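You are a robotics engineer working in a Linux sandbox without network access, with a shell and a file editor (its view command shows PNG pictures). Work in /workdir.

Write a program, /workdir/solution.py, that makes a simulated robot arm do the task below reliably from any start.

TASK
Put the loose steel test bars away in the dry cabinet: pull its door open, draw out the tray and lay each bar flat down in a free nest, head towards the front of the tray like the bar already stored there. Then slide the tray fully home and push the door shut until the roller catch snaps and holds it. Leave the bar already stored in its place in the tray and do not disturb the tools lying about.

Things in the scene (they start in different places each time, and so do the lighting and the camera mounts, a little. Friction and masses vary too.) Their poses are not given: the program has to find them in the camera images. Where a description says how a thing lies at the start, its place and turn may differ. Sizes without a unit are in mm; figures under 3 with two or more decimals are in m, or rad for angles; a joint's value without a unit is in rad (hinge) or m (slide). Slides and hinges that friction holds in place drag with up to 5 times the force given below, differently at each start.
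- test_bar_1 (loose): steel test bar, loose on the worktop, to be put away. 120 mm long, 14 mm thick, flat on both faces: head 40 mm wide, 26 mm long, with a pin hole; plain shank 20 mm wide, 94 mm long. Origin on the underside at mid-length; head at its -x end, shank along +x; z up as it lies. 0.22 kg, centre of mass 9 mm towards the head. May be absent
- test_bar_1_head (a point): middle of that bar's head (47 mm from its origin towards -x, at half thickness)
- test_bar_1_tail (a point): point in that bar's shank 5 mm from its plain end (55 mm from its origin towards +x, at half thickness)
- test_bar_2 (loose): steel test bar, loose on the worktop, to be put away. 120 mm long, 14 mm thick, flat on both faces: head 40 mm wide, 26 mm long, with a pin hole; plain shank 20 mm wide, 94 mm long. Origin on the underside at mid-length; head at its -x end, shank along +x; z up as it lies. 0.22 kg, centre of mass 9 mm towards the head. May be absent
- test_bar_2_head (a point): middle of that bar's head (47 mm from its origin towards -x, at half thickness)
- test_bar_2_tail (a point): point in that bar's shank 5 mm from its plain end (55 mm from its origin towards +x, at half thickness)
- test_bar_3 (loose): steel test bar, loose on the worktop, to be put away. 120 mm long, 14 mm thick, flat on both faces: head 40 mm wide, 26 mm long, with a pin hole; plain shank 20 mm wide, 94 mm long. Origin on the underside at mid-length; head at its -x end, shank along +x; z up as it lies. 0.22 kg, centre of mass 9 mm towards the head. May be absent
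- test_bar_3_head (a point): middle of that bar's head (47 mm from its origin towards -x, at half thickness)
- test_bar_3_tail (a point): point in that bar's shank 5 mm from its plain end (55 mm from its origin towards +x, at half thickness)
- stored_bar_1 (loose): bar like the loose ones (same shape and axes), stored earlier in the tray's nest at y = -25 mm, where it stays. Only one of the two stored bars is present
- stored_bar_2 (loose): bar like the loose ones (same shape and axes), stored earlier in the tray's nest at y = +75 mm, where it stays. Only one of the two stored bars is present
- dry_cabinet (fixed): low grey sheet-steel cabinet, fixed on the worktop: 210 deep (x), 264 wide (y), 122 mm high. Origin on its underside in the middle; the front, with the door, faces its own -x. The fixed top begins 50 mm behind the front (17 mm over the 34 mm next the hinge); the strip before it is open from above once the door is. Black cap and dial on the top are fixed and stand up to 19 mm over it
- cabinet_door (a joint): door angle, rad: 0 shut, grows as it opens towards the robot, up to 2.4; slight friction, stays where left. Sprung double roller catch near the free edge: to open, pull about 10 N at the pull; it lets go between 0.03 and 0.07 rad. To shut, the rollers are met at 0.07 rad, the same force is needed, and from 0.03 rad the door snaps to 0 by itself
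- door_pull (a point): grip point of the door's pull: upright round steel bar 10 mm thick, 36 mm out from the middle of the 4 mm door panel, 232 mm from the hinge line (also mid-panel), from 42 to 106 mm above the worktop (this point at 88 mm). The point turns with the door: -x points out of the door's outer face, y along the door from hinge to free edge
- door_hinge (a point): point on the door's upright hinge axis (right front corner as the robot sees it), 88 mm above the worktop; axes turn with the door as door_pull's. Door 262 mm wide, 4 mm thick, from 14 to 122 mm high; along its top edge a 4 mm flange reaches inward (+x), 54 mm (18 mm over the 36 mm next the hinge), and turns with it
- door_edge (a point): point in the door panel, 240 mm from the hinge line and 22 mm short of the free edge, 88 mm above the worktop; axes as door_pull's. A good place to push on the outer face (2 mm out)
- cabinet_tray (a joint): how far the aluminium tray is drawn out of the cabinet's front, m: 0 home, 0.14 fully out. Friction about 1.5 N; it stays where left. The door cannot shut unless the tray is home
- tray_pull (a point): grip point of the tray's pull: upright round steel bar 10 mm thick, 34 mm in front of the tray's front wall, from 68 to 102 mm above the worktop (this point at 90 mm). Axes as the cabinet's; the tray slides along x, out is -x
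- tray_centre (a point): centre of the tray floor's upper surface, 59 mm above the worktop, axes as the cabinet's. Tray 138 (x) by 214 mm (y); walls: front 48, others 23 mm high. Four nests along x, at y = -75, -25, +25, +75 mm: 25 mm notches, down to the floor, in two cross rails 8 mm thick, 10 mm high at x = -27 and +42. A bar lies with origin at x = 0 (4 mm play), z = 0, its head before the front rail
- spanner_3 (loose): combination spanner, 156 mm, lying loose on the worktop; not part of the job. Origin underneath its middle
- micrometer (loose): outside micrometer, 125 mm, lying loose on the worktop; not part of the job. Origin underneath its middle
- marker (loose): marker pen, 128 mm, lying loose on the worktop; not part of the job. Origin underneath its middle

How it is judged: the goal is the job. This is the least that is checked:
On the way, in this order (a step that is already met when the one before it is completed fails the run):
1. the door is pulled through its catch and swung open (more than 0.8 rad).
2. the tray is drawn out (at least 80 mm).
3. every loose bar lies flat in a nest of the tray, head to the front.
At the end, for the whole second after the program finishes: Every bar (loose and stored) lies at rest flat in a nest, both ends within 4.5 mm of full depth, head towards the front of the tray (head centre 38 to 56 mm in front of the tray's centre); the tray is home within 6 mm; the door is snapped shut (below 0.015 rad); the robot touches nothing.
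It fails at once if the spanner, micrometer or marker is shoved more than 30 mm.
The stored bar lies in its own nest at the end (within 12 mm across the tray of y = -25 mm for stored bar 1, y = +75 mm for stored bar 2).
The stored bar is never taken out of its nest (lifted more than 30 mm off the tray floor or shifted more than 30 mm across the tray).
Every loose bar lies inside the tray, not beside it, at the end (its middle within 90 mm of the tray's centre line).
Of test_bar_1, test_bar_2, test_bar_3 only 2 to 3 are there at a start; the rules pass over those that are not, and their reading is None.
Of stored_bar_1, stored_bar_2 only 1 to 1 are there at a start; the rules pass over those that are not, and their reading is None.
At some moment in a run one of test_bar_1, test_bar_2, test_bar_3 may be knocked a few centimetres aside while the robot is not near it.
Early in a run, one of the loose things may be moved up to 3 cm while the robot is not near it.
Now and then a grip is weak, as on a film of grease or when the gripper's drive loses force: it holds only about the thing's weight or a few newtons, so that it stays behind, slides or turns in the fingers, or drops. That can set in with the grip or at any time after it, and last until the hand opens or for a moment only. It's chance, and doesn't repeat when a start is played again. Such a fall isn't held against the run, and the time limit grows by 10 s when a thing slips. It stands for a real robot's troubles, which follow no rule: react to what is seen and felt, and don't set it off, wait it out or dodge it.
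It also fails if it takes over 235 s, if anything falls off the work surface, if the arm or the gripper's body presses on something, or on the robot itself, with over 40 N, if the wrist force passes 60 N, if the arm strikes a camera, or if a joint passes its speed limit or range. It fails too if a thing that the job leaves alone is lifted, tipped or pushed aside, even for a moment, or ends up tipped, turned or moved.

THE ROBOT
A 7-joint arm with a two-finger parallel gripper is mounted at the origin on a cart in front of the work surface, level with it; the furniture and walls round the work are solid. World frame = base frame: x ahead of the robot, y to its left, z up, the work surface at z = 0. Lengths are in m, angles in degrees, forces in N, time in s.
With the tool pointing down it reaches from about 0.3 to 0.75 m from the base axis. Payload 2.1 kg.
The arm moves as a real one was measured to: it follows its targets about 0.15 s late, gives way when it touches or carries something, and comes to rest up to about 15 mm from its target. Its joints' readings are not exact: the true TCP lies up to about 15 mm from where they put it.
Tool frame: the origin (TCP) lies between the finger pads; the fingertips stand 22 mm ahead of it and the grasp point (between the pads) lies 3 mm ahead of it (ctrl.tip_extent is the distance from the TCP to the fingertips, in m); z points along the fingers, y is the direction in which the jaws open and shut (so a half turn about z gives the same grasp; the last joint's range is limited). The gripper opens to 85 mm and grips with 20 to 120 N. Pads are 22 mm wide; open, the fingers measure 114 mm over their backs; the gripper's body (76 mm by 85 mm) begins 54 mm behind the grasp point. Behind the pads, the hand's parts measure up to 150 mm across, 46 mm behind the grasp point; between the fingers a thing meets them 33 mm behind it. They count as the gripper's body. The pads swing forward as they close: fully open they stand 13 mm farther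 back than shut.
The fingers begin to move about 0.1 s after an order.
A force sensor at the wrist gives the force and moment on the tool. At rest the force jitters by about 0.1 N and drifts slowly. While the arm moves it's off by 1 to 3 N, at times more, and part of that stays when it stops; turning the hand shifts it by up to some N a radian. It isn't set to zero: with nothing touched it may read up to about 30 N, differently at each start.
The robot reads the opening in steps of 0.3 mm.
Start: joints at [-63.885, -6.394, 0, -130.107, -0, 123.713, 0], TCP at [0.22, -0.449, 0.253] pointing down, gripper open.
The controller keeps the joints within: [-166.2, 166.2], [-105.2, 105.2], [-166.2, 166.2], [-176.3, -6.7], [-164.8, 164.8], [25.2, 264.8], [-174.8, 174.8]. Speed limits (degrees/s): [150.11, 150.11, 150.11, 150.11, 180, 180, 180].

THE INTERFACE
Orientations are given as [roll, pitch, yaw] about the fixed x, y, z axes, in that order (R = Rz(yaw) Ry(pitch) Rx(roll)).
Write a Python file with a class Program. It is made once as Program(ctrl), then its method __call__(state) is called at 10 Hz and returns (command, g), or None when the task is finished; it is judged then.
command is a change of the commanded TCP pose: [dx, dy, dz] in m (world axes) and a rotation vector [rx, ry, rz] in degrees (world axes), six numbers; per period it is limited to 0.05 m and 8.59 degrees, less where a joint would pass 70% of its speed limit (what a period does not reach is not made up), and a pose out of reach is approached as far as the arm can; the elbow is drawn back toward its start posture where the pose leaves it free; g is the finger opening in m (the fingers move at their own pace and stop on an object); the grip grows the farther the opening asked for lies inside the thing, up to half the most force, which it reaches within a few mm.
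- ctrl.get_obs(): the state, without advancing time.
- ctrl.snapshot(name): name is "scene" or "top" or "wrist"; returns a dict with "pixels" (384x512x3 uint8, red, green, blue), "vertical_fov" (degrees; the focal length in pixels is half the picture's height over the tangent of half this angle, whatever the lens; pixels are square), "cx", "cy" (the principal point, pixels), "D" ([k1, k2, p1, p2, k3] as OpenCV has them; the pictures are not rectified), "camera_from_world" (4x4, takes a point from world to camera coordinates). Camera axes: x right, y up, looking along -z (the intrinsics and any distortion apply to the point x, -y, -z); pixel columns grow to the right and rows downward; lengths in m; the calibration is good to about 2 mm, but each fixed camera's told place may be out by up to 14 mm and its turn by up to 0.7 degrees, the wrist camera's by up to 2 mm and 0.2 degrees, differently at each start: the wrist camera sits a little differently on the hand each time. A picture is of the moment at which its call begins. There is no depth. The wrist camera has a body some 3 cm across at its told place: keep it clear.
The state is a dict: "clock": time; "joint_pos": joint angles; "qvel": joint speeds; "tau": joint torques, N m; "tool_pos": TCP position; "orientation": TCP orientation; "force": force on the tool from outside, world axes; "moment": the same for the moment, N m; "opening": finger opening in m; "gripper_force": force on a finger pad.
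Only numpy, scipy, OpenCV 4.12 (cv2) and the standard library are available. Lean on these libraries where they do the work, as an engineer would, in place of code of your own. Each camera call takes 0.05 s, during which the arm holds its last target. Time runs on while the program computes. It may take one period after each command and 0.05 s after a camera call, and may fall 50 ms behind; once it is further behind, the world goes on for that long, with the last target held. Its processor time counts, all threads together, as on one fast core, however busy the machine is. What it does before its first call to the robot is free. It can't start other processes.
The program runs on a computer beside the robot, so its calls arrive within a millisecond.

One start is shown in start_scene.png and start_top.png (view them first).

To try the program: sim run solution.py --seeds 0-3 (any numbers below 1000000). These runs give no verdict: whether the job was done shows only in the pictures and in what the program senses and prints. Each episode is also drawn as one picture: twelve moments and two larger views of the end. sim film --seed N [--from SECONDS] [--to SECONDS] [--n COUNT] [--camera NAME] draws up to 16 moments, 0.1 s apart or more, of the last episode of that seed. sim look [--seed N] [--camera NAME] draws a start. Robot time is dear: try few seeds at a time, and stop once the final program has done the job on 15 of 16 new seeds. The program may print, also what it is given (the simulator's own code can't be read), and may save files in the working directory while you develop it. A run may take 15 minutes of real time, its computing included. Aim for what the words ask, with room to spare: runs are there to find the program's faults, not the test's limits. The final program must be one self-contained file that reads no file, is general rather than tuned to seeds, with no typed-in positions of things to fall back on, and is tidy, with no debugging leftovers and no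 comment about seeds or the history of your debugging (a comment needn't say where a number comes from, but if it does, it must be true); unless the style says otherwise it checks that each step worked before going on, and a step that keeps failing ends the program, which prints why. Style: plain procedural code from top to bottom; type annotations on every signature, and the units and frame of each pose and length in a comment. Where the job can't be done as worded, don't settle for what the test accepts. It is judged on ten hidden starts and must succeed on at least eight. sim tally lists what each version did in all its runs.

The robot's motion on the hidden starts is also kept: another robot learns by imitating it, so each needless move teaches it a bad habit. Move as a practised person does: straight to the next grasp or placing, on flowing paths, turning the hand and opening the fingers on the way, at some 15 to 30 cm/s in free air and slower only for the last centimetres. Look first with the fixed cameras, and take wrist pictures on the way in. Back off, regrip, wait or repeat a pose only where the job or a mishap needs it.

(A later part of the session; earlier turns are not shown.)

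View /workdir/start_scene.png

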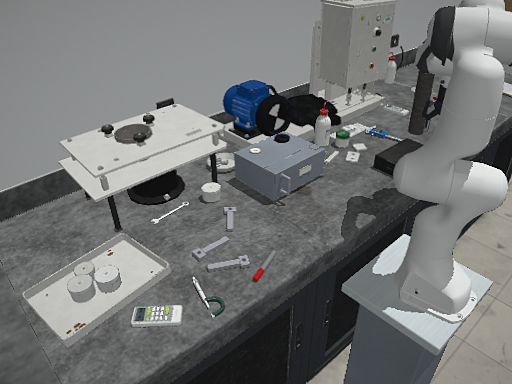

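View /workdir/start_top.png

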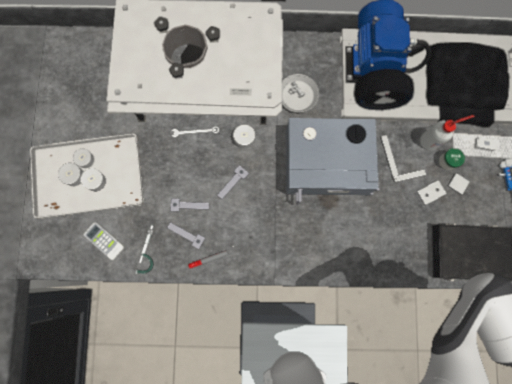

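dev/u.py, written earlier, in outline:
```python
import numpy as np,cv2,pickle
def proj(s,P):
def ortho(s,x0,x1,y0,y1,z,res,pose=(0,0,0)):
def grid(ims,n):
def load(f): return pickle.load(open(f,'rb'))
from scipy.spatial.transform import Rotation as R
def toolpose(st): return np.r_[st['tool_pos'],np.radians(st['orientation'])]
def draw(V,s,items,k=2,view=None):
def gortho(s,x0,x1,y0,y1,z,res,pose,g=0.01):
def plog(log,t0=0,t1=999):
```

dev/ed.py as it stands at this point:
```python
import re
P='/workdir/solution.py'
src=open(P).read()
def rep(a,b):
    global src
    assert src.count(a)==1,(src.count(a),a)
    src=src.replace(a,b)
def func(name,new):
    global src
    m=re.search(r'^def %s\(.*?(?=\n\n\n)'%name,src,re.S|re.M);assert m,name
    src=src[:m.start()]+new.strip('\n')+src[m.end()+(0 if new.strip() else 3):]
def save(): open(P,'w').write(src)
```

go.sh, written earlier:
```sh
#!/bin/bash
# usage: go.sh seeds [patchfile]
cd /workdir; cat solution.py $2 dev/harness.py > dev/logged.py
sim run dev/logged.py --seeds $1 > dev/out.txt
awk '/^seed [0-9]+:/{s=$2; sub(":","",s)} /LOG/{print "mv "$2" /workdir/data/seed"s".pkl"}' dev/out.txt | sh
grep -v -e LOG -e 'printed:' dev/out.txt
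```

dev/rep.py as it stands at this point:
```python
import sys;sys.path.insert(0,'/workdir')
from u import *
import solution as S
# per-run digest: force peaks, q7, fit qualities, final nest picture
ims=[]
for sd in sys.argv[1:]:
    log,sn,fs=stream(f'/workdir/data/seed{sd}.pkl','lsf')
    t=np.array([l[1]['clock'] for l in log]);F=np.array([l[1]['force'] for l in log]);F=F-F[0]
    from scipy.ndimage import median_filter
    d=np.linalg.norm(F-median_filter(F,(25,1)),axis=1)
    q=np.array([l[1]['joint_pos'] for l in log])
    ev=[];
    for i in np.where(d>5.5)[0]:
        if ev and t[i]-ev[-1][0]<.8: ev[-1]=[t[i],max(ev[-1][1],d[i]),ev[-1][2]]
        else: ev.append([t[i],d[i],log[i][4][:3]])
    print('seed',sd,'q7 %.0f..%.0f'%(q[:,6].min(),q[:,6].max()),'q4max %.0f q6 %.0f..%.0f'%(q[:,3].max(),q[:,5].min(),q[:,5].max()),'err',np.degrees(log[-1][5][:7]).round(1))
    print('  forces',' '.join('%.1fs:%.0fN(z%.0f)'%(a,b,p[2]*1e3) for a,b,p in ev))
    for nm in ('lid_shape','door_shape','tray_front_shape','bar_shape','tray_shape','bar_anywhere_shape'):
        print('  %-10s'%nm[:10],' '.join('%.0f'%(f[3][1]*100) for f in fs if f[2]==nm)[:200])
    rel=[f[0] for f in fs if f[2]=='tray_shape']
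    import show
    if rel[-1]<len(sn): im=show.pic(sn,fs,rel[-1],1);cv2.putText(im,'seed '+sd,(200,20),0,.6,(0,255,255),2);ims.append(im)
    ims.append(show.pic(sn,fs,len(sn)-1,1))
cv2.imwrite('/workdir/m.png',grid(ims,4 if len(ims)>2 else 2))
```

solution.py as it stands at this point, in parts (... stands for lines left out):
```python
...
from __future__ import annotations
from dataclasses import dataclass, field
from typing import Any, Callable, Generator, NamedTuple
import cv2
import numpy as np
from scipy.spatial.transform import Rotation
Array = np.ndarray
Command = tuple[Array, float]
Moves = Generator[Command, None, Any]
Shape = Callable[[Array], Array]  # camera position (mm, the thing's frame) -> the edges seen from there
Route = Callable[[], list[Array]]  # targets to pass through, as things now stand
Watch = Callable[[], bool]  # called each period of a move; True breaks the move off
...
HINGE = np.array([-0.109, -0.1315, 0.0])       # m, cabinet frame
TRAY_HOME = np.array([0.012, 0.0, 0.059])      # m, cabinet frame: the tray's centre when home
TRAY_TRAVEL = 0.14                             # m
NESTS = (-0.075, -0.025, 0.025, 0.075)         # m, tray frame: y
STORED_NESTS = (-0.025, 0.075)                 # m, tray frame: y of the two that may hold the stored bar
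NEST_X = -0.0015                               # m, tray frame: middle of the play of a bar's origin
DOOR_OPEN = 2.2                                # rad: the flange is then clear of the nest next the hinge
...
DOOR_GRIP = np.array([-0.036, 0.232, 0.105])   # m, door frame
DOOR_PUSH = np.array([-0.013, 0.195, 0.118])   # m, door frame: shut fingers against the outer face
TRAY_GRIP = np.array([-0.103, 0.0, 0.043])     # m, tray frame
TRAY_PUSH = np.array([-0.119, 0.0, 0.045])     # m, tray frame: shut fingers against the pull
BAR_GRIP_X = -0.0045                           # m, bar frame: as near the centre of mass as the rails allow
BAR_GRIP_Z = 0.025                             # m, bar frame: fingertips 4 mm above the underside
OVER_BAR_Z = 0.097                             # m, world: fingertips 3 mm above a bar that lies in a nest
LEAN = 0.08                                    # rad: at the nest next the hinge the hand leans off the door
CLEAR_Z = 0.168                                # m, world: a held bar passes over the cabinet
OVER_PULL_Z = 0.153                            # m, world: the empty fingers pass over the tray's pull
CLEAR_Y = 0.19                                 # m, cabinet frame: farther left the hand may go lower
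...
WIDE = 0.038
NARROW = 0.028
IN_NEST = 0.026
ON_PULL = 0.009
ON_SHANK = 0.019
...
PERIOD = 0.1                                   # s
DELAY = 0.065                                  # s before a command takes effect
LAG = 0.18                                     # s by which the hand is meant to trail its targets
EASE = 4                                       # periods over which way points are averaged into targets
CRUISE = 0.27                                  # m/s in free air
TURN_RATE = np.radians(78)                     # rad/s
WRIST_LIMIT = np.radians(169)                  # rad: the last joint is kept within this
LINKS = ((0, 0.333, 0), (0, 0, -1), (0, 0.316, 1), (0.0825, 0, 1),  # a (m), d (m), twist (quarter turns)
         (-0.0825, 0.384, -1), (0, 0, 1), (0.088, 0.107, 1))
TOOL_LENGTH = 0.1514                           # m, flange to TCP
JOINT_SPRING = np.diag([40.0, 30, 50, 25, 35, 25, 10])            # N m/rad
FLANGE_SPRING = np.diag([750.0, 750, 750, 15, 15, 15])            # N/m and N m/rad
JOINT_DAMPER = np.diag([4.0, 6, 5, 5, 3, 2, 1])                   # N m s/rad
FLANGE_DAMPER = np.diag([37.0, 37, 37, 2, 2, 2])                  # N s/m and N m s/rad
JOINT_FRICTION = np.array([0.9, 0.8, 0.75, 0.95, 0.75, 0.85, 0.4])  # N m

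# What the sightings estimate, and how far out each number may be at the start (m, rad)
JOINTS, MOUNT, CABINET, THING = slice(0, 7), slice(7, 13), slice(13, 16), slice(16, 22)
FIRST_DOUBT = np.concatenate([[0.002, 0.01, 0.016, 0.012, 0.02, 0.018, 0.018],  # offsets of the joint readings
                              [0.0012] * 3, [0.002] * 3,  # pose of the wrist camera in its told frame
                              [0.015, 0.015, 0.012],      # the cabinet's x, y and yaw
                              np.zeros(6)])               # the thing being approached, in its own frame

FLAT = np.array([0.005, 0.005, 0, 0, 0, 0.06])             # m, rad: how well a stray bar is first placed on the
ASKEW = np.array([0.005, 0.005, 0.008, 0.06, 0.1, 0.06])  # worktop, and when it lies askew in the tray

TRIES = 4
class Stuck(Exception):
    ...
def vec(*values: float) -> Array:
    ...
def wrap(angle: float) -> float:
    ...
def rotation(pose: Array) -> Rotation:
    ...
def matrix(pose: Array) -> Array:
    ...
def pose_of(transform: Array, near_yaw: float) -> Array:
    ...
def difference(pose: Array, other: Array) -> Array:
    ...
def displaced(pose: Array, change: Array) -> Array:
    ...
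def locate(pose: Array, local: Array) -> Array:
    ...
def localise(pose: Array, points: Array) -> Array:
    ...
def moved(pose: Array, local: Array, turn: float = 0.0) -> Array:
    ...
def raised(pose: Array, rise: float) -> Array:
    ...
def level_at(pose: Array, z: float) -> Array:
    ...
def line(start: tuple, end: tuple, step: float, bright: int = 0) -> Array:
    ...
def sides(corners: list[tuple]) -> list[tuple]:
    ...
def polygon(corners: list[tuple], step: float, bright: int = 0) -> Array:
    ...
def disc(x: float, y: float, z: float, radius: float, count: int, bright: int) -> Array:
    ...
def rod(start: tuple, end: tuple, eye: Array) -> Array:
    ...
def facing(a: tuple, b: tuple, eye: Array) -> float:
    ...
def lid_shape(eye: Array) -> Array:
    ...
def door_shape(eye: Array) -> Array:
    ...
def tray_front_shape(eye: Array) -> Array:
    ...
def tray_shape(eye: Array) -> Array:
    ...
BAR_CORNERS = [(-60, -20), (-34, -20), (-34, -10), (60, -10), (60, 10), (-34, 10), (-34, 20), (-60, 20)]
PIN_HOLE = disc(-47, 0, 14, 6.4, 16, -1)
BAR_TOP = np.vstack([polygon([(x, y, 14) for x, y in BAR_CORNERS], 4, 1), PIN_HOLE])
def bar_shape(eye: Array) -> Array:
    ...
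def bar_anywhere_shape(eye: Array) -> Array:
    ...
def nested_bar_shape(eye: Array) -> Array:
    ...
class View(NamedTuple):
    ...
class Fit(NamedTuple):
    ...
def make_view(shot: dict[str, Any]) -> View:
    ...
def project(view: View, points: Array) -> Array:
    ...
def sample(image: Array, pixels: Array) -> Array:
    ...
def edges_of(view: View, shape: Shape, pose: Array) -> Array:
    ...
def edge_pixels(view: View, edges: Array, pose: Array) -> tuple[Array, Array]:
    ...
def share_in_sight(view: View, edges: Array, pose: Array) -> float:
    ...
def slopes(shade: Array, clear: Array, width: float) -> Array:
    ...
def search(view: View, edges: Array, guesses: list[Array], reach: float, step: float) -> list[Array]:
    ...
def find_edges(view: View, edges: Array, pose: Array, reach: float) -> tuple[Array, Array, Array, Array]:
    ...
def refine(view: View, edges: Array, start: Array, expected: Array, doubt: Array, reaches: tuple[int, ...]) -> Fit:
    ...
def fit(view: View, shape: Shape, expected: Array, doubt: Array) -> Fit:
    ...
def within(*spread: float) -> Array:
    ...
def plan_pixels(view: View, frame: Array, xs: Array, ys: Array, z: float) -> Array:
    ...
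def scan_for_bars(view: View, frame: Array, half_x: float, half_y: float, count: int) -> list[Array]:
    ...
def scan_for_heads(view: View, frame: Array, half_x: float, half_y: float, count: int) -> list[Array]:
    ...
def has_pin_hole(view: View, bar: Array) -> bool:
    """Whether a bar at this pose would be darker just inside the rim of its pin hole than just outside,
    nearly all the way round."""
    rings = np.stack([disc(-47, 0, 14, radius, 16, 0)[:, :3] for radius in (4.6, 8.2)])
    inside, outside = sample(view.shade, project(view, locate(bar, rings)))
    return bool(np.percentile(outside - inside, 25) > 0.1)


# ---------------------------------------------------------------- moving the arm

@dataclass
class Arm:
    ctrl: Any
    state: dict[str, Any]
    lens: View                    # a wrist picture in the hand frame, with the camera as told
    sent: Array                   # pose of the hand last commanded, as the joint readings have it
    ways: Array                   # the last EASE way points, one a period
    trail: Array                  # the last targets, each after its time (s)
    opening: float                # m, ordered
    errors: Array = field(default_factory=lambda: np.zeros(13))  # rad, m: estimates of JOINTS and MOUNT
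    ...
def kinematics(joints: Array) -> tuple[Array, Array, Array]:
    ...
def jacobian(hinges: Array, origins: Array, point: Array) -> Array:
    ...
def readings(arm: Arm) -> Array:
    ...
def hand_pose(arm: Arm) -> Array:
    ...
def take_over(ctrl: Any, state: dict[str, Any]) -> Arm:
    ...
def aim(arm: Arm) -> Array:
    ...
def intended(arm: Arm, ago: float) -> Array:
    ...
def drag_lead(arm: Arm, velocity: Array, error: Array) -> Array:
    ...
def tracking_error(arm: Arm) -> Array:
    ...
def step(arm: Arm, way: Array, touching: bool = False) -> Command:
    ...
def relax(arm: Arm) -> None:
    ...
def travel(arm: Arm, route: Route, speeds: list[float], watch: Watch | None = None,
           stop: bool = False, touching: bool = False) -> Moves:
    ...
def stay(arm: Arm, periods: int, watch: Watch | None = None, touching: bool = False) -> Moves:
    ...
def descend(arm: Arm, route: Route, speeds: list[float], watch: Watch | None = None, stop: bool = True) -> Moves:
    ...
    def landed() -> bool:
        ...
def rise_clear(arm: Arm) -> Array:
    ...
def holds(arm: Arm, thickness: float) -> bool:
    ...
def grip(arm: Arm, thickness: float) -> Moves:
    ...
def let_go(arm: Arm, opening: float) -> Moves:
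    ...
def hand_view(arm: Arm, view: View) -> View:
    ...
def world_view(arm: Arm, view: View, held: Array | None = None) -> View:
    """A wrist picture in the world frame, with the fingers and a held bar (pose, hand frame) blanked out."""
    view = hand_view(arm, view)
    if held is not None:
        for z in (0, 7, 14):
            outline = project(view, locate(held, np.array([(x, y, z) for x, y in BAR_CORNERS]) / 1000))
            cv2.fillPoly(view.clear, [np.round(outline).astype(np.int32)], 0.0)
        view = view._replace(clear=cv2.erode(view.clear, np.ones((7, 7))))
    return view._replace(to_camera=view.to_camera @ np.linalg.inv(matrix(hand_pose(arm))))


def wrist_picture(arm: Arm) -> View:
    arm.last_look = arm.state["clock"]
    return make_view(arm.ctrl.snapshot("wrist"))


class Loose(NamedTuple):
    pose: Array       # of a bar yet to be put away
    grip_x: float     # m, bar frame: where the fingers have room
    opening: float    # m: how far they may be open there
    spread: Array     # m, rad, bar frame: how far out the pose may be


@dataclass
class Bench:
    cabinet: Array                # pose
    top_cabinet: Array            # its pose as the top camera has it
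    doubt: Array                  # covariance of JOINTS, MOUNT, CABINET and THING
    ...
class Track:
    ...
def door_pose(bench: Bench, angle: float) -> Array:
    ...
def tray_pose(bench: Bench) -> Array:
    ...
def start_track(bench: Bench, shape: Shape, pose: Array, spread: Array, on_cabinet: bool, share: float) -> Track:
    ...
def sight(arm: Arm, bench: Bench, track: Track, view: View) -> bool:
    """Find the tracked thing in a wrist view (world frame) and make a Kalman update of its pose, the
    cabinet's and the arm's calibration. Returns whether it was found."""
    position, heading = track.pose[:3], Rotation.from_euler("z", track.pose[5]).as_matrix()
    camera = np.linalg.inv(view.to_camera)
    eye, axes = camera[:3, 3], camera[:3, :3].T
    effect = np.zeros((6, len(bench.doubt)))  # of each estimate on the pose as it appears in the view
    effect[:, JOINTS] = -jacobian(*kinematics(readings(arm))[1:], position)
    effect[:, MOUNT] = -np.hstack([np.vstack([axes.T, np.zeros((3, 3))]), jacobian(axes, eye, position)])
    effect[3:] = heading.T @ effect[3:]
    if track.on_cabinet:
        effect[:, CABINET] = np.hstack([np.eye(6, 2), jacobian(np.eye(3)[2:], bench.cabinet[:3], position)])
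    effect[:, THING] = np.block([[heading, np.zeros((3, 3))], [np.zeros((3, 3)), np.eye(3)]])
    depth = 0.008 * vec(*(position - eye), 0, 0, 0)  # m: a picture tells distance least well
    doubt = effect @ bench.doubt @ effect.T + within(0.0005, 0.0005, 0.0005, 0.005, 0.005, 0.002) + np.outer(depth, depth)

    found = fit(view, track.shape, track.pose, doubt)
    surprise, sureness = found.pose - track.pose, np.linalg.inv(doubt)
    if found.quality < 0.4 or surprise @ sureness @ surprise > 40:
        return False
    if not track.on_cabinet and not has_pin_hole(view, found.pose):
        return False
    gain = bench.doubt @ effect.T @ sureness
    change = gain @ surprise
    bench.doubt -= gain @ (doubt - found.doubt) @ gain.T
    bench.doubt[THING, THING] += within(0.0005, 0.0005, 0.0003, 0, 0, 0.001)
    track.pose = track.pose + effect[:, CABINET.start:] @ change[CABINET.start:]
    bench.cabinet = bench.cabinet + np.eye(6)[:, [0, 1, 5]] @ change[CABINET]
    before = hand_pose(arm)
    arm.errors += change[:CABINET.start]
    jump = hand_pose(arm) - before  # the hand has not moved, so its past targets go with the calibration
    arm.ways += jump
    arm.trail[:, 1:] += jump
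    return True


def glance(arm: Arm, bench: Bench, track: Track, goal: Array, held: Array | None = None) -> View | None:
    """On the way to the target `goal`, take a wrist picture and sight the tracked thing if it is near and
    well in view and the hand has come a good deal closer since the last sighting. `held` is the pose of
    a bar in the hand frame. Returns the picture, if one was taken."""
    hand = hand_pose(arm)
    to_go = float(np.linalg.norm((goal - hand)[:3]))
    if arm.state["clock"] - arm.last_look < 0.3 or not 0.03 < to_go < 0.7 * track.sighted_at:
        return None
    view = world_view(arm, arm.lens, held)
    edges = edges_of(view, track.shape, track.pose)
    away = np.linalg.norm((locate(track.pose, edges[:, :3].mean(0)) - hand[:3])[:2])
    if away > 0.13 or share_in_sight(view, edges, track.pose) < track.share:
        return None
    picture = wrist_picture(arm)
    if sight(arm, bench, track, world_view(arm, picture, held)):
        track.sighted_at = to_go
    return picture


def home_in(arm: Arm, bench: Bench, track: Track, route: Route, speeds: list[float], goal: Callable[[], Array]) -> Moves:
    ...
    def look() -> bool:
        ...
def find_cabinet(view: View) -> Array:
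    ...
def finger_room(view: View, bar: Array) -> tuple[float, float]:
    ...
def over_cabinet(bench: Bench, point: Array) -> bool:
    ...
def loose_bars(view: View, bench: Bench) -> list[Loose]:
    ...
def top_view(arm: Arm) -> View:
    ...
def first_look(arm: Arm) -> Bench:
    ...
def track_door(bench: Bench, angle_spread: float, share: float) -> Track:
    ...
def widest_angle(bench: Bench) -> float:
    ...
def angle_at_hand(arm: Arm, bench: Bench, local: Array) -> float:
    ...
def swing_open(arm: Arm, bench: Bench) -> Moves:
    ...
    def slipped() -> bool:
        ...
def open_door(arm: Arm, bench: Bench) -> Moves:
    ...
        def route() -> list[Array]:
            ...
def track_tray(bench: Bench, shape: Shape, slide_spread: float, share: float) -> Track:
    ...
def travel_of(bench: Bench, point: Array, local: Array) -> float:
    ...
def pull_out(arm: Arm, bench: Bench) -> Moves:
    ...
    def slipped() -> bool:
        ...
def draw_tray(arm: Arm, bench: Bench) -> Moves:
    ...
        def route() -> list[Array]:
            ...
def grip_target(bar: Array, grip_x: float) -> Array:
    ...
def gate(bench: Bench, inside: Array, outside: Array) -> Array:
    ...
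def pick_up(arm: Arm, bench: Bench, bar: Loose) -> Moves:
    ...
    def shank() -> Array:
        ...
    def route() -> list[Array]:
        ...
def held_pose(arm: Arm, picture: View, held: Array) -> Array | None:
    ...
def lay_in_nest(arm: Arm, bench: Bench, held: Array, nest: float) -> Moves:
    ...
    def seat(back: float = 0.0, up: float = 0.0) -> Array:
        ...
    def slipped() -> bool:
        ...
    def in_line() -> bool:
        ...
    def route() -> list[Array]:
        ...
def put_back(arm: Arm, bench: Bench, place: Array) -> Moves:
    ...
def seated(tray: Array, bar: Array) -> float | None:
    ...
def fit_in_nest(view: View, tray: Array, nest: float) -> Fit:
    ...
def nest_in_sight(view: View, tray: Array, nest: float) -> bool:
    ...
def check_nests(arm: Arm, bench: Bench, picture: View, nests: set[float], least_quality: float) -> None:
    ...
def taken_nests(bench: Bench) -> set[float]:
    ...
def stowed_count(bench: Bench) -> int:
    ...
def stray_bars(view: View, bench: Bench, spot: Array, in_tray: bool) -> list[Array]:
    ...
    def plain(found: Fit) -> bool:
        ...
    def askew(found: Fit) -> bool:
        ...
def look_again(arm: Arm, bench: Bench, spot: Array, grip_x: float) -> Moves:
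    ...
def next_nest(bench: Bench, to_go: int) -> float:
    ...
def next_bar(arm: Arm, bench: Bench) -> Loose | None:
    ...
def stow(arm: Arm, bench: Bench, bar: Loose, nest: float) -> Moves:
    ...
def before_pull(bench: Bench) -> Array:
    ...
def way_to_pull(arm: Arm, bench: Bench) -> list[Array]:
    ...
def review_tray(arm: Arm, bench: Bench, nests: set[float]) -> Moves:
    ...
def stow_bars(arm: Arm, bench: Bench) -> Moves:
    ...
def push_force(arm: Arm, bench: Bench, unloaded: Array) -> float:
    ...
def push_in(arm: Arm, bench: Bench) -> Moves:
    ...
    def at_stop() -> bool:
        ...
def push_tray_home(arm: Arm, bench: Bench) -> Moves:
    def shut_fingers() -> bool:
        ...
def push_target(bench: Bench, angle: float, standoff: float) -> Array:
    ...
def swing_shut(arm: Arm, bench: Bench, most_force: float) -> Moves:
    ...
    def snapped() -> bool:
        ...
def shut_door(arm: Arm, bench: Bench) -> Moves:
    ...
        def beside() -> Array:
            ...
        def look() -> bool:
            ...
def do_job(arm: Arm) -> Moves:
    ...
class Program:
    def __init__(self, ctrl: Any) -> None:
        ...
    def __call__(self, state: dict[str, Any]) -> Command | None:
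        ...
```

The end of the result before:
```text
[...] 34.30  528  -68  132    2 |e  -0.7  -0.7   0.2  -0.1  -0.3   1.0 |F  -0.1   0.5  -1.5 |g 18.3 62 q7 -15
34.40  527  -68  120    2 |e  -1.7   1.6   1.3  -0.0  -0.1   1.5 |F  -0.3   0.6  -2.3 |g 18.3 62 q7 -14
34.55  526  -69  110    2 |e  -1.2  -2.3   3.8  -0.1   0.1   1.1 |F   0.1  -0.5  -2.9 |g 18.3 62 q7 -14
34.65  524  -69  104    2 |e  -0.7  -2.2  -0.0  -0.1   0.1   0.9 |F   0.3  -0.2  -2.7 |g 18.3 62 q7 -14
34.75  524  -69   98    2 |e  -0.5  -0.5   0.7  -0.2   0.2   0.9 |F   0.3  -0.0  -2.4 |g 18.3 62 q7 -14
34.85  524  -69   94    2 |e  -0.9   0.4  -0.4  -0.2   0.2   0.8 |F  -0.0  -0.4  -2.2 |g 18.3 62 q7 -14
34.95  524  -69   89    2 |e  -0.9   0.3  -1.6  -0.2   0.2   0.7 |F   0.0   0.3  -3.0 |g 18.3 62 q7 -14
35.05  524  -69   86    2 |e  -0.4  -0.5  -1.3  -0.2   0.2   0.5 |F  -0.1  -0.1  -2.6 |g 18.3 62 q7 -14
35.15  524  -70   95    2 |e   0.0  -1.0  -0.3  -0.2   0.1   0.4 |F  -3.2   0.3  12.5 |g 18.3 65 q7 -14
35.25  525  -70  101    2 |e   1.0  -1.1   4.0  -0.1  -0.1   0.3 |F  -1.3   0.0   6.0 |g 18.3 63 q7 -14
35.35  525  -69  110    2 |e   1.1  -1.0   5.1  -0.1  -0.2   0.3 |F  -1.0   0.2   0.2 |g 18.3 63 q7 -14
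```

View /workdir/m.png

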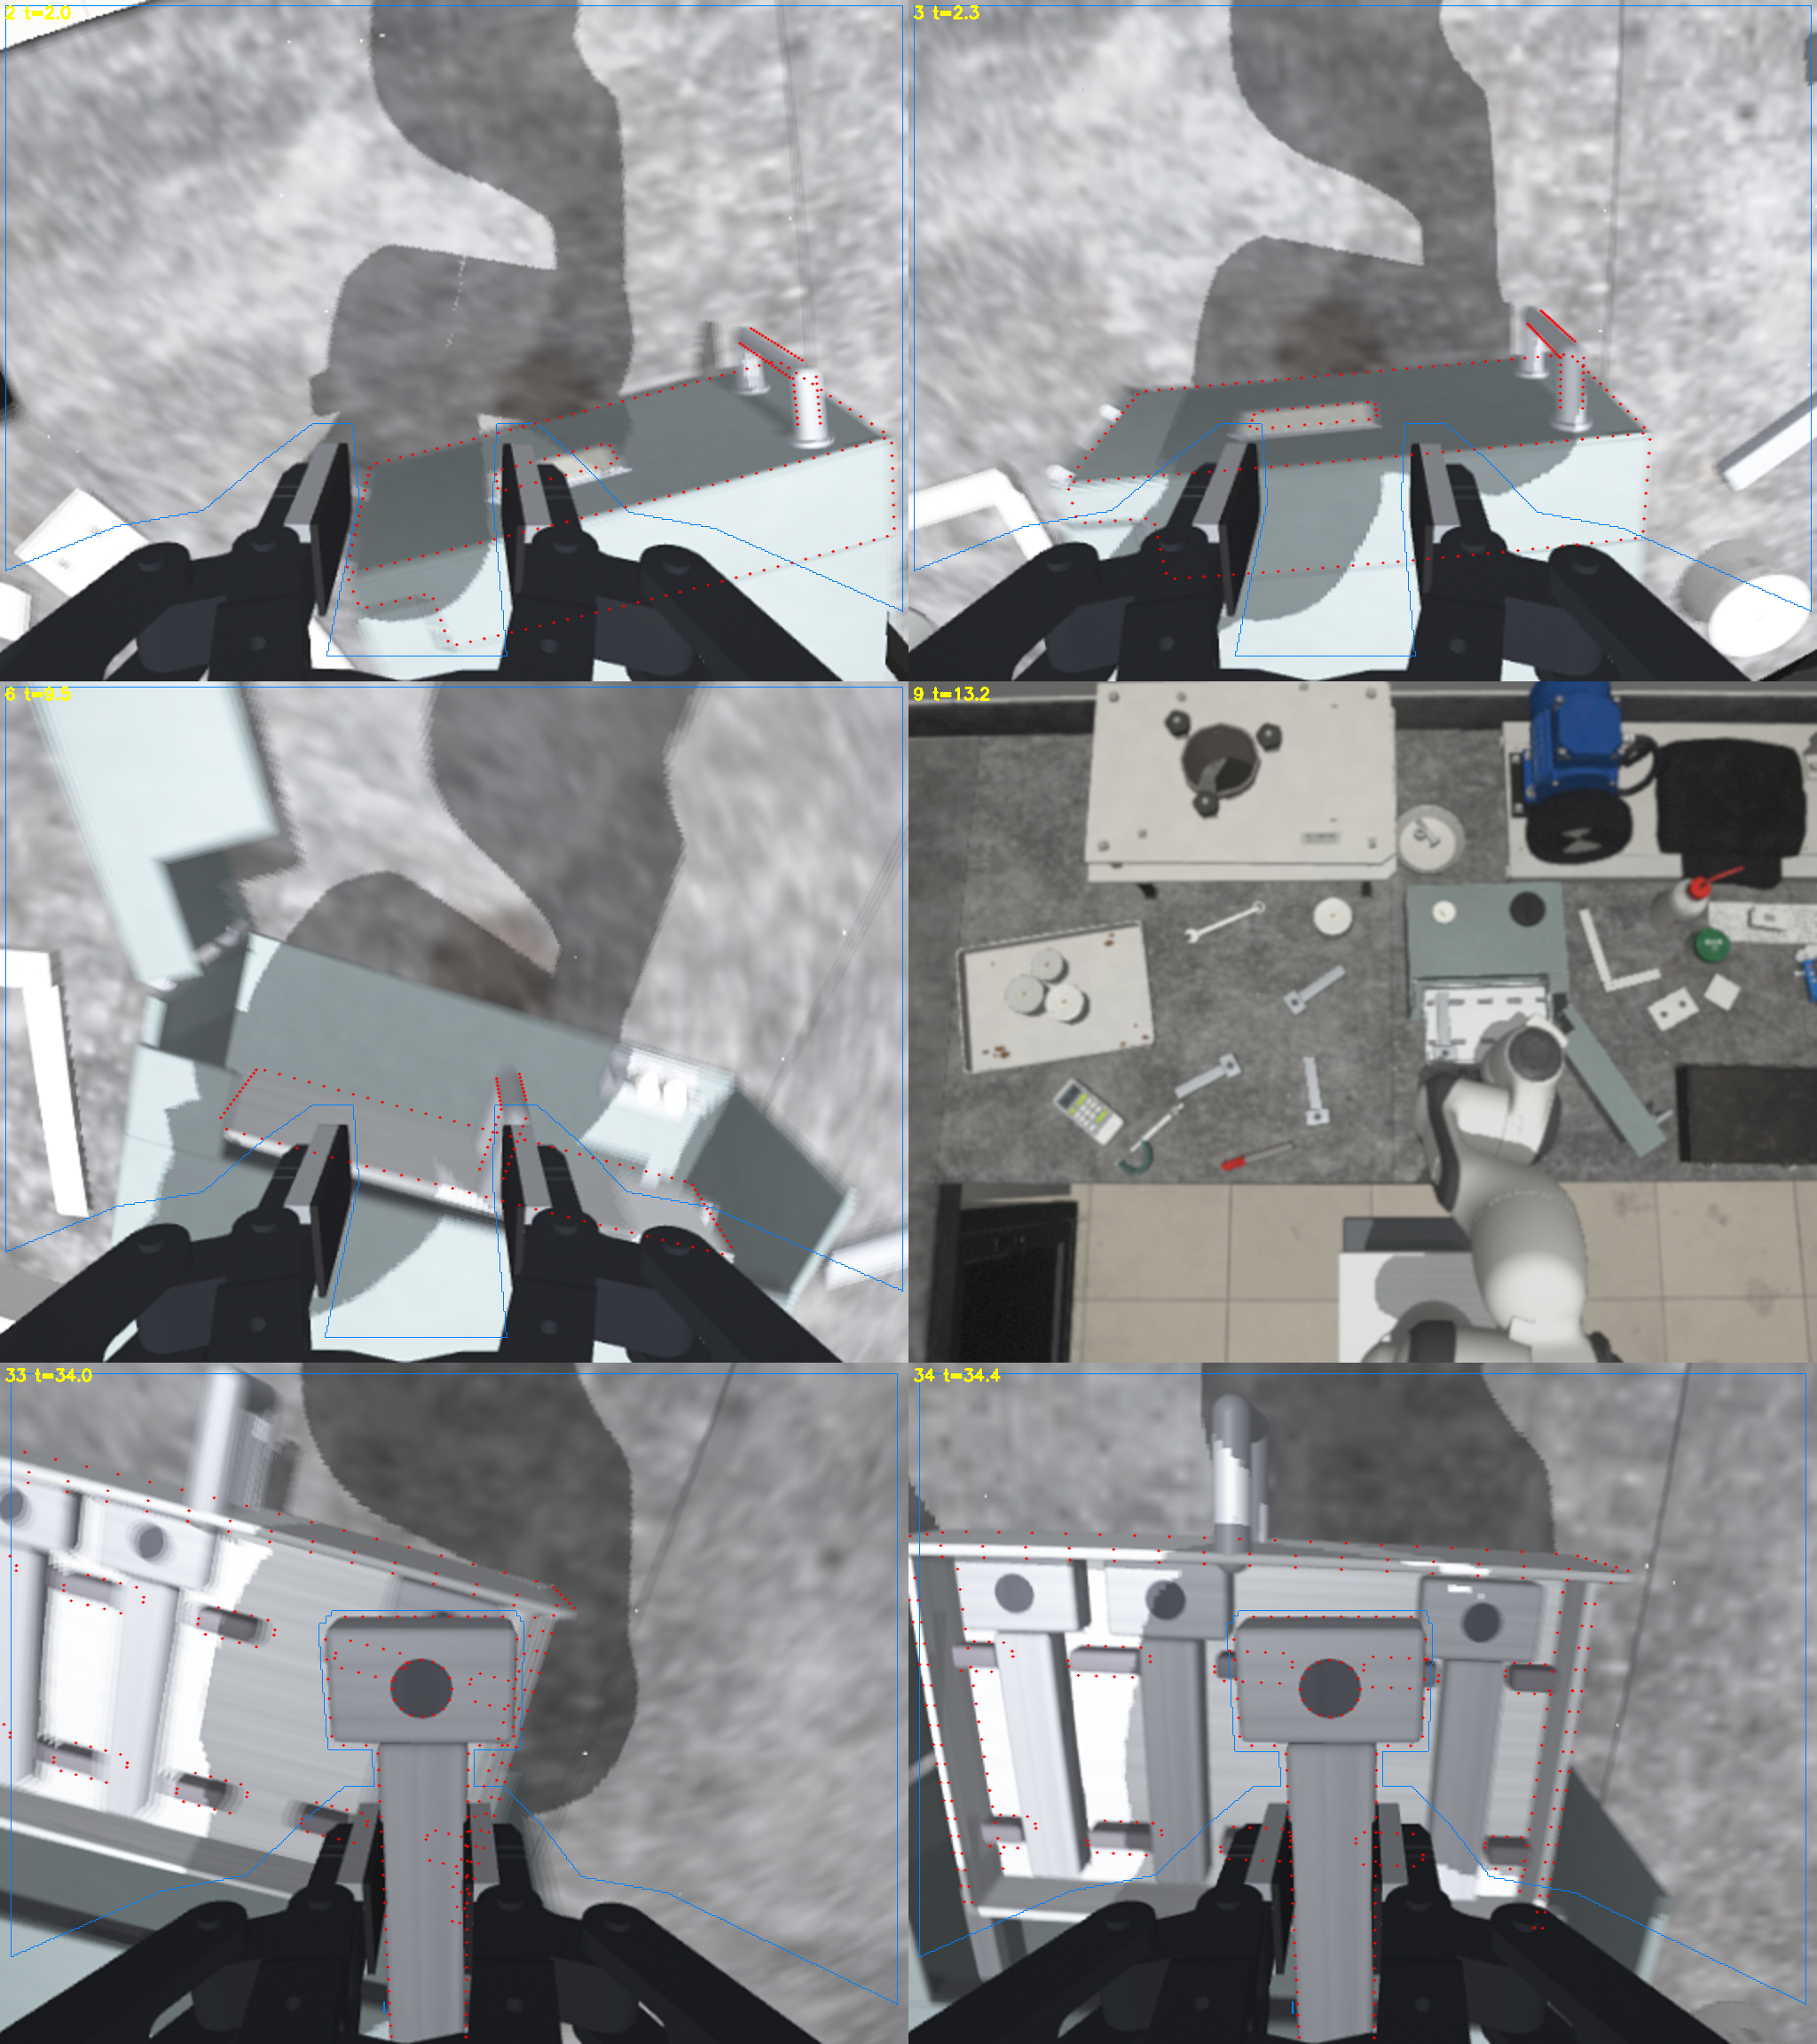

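```bash
cd /workdir/dev && python3 - <<'E'
from u import *
log,=stream('/workdir/data/seed26.pkl','l')[:1]
for a,b,c in zip(log[60:64],log[61:],log[62:]): print(np.round(b[1]['qvel'],1),np.round((np.array(c[1]['joint_pos'])-a[1]['joint_pos'])/(c[1]['clock']-a[1]['clock']),1))
E
cat > e38.py <<'E'
from ed import *
rep("JOINTS, MOUNT, CABINET, THING = slice(0, 7), slice(7, 13), slice(13, 16), slice(16, 22)","JOINTS, MOUNT, SHUTTER, CABINET, THING = slice(0, 7), slice(7, 13), 13, slice(14, 17), slice(17, 23)")
rep("how far out each number may be at the start (m, rad)","how far out each number may be at the start (m, rad, s)")
rep('''                              [0.015, 0.015, 0.012], ''','''                              [0.007],                    # how long ago the middle of its exposure was
                              [0.015, 0.015, 0.012], ''')
rep("np.zeros(13))  # rad, m: estimates of JOINTS and MOUNT","np.zeros(14))  # rad, m, s: JOINTS, MOUNT and SHUTTER")
rep("covariance of JOINTS, MOUNT, CABINET and THING","covariance of JOINTS, MOUNT, SHUTTER, CABINET and THING")
rep('''    return view._replace(to_camera=view.to_camera @ np.linalg.inv(matrix(hand_pose(arm))))''','''    joints = readings(arm) + arm.errors[JOINTS] - arm.errors[SHUTTER] * np.radians(arm.state["qvel"])
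    return view._replace(to_camera=view.to_camera @ np.linalg.inv(kinematics(joints)[0]))''')
rep('''    effect[3:] = heading.T @ effect[3:]
''','''    effect[:, SHUTTER] = -effect[:, JOINTS] @ np.radians(arm.state["qvel"])
    effect[3:] = heading.T @ effect[3:]
''')
rep('''    doubt = effect @ bench.doubt @ effect.T + within(0.0005, 0.0005, 0.0005, 0.005, 0.005, 0.002) + np.outer(depth, depth)
''','''    blur = (0.002 + 0.4 * abs(arm.errors[SHUTTER])) * np.linalg.norm(effect[:3, SHUTTER])  # m
    noise = vec(0.0005, 0.0005, 0.0005, 0.005, 0.005, 0.002) + blur * vec(1, 1, 1, 5, 5, 5)
    doubt = effect @ bench.doubt @ effect.T + within(*noise) + np.outer(depth, depth)
''')
rep("not 0.03 < to_go","not 0.02 < to_go")
save()
E
python3 e38.py; sed -i "s/'err',np.degrees(log\[-1\]\[5\]\[:7\]).round(1)/'err',np.degrees(log[-1][5][:7]).round(1),'lag',[round(l[5][-1]*1e3,1).item() for l in log[40::70]]/" rep.py; ./go.sh 26,28 dev/pb.py && python3 rep.py 26 28;  python3 show.py 26 f 0 47 | grep -v -e bar_any -e nested
```

```text
[-11.8  29.9  -0.   38.7  15.  -10.  -80.1] [-11.9  29.7   0.2  38.7  14.8 -10.2 -79.8]
[-12.1  30.9   3.2  41.6  13.8 -12.2 -74.2] [-12.6  30.1   3.7  40.8  13.2 -11.9 -72.9]
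[-15.3  28.    9.2  39.7   9.8 -12.9 -60.8] [-15.   27.2   8.8  38.6   9.6 -12.3 -60.1]
[-16.9  21.5  13.1  31.8   4.7 -10.5 -43.1] [-17.8  21.   13.9  31.2   4.4 -10.2 -42.6]
seed 26: ran (46.53 s, 0.53 s of it while the program computed)
  peaks (forces smoothed over 0.04 s; joint_speed as a share of its limit): {'wrist_N': 23.44, 'joint_speed': 0.58}
    45.2 done: 4 bars in the tray, tray home, door shut
seed 28: ran (40.83 s, 0.17 s of it while the program computed)
  peaks (forces smoothed over 0.04 s; joint_speed as a share of its limit): {'wrist_N': 25.26, 'joint_speed': 0.58}
    39.5 done: 3 bars in the tray, tray home, door shut
seed 26 drawn, picture: /workdir/pics/film_40_26.png
seed 28 drawn, picture: /workdir/pics/film_40_28.png
2 run
seed 26 q7 -171..77 q4max -106 q6 124..159 err [-0.  -0.   0.9 -0.4  1.5 -0.4  0.2] lag [-0.2, 5.4, 10.1, 12.3, 13.2, 14.0]
  forces 4.9s:13N(z104) 6.1s:8N(z103) 11.3s:14N(z102) 13.2s:6N(z101) 31.9s:22N(z24) 39.2s:6N(z106) 44.3s:23N(z118)
  lid_shape  76
  door_shape 38 62 58 35 35 55 66
  tray_front 35 43 55 53
  bar_shape  47 39 73 73 46 37 60 73 54 65 75
  tray_shape 59 53 49 51 42 52 51 57 48 52 54 47
  bar_anywhe 66 79 80 79 67 74 82 76 69 81 80
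seed 28 q7 -157..25 q4max -109 q6 124..152 err [ 0.   0.1  0.7 -0.1  1.5 -0.2  0. ] lag [-1.6, -0.7, 0.5, 0.4, 0.6]
  forces 5.2s:16N(z103) 13.4s:16N(z102) 16.9s:7N(z25) 33.3s:11N(z105) 38.7s:30N(z118)
  lid_shape  82
  door_shape 64 63 66 59 59 80 68
  tray_front 63 57 60
  bar_shape  71 62 78 71 70 81
  tray_shape 67 78 66 66 67 61 61
  bar_anywhe 82 79 77 75 78 83
1 0.1 lid         639.5  -85.4   -0.0    0.0    0.0    1.7 | d  -0.5   4.6  -0.0 q 0.76 s 1.00 32ms
2 2.0 door        558.9 -234.9    2.8   -1.2   -1.1    1.9 | d  24.6 -14.9   2.8 q 0.38 s 0.79 147ms
3 2.3 door        560.5 -237.1    3.5   -1.5   -0.9    1.9 | d  26.1 -17.1   3.5 q 0.62 s 0.77 111ms
4 2.8 door        551.2 -228.3   -2.5    0.2    0.1    1.7 | d   0.2  -2.5  -2.4 q 0.58 s 0.82 67ms
5 3.1 door        554.2 -229.1   -2.1   -0.0   -0.1    1.8 | d   1.2  -2.0  -2.0 q 0.35 s 0.63 36ms
6 9.6 tray_front  672.5  -91.0   60.7   -0.1    0.1    1.6 | d   2.6   0.7   1.7 q 0.35 s 0.54 36ms
7 9.9 tray_front  669.1  -94.8   61.3   -0.2    0.2    1.5 | d  -0.7  -3.0   2.3 q 0.43 s 0.90 35ms
8 10.3 tray_front  670.0  -89.5   55.7   -0.3   -0.4    1.6 | d  -0.8  -0.3  -3.6 q 0.55 s 0.84 35ms
9 10.6 tray_front  670.2  -87.3   57.3   -0.1   -0.1    1.7 | d   0.2   0.1  -1.6 q 0.53 s 0.69 31ms
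11 15.1 bar         609.1  203.4   -1.1   -0.0   -0.0  305.7 | d  -4.6  -2.2  -1.1 q 0.47 s 1.00 35ms
12 15.4 bar         610.6  204.4   -0.5    0.1    0.0  305.4 | d   1.4   0.7  -0.5 q 0.39 s 0.90 35ms
13 15.8 bar         609.6  202.3   -2.0   -0.0    0.0  306.0 | d   0.4  -1.5  -2.0 q 0.73 s 1.00 23ms
14 16.1 bar         609.6  203.0   -0.7   -0.0    0.1  306.1 | d   0.5  -0.5  -0.7 q 0.73 s 1.00 31ms
16 18.4 tray        529.4  -90.2   62.9   -0.3   -0.3    1.7 | d  -1.3   0.3   3.9 q 0.59 s 0.61 55ms
17 18.8 tray        528.9  -94.1   62.6   -0.4    0.3    2.2 | d  -0.8  -4.6   3.2 q 0.53 s 0.89 52ms
18 19.2 tray        529.9  -88.5   64.2    0.2    0.1    1.7 | d   0.4   1.4   4.5 q 0.49 s 0.44 36ms
19 20.5 tray        531.5  -89.5   60.9   -0.1    0.1    1.7 | d   1.0   0.3   1.9 q 0.51 s 0.36 27ms
21 22.5 bar         424.1  206.2   -2.1   -0.0    0.1    9.0 | d  -6.8  -5.0  -2.1 q 0.46 s 1.00 48ms
22 22.9 bar         424.4  207.2   -0.3    0.2   -0.1    9.7 | d  -0.2   1.2  -0.3 q 0.37 s 0.97 24ms
23 23.2 bar         425.2  207.0   -1.0   -0.0   -0.1    9.2 | d   0.7   1.0  -1.0 q 0.60 s 1.00 19ms
24 23.6 bar         425.7  207.6   -1.4   -0.0   -0.0    9.2 | d   0.8   0.9  -1.4 q 0.73 s 1.00 19ms
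26 26.0 tray        530.7  -93.3   61.8   -0.2   -0.2    1.8 | d  -2.2  -4.0   2.8 q 0.42 s 0.58 41ms
27 26.3 tray        530.4  -89.8   63.2   -0.2    0.3    1.7 | d  -0.9   0.6   3.9 q 0.52 s 0.83 40ms
28 26.7 tray        531.3  -89.8   61.5   -0.1   -0.1    1.7 | d   0.2   0.1   1.7 q 0.51 s 0.74 39ms
29 27.7 tray        531.5  -89.8   59.7   -0.1    0.3    1.7 | d   0.3  -0.3   0.7 q 0.57 s 0.50 27ms
31 30.3 bar         443.6  397.0   -1.0    0.1   -0.0  118.6 | d -11.5  -3.3  -1.0 q 0.54 s 0.75 47ms
32 30.6 bar         441.1  399.9   -0.7    0.1   -0.2  118.7 | d -13.9  -0.4  -0.7 q 0.65 s 1.00 55ms
33 31.2 bar         442.6  397.8   -1.4    0.0   -0.0  118.6 | d   0.4  -1.5  -1.4 q 0.75 s 1.00 24ms
35 34.3 tray        530.5  -90.6   62.2   -0.2   -0.3    1.8 | d  -1.5  -1.3   3.2 q 0.48 s 0.42 44ms
36 34.7 tray        530.7  -89.3   60.7    0.1    0.1    1.8 | d  -0.4   0.3   1.4 q 0.52 s 0.77 60ms
37 35.9 tray        531.1  -88.8   59.9    0.1    0.2    1.7 | d   0.2   0.5   0.9 q 0.54 s 0.44 31ms
38 36.6 tray        530.1  -90.4   61.5    0.1   -0.1    1.7 | d  -1.3  -0.8   2.5 q 0.47 s 0.78 71ms
39 40.3 door        553.6 -220.0    2.1    0.4    0.1  122.3 | d  -0.9   0.5   2.1 q 0.35 s 0.52 47ms
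40 40.6 door        553.2 -220.4    2.9    0.5   -0.0  122.9 | d  -1.2   0.1   2.9 q 0.55 s 0.44 35ms
41 45.2 door        554.9 -221.6   -0.3    0.2   -0.4    1.9 | d   0.6  -1.3  -0.3 q 0.66 s 0.76 76ms
errors [-0.01 -0.04  0.94 -0.39  1.45 -0.41  0.19] [ 0.0001 -0.0002 -0.0003  0.0004 -0.0004 -0.0001  0.0141]
```

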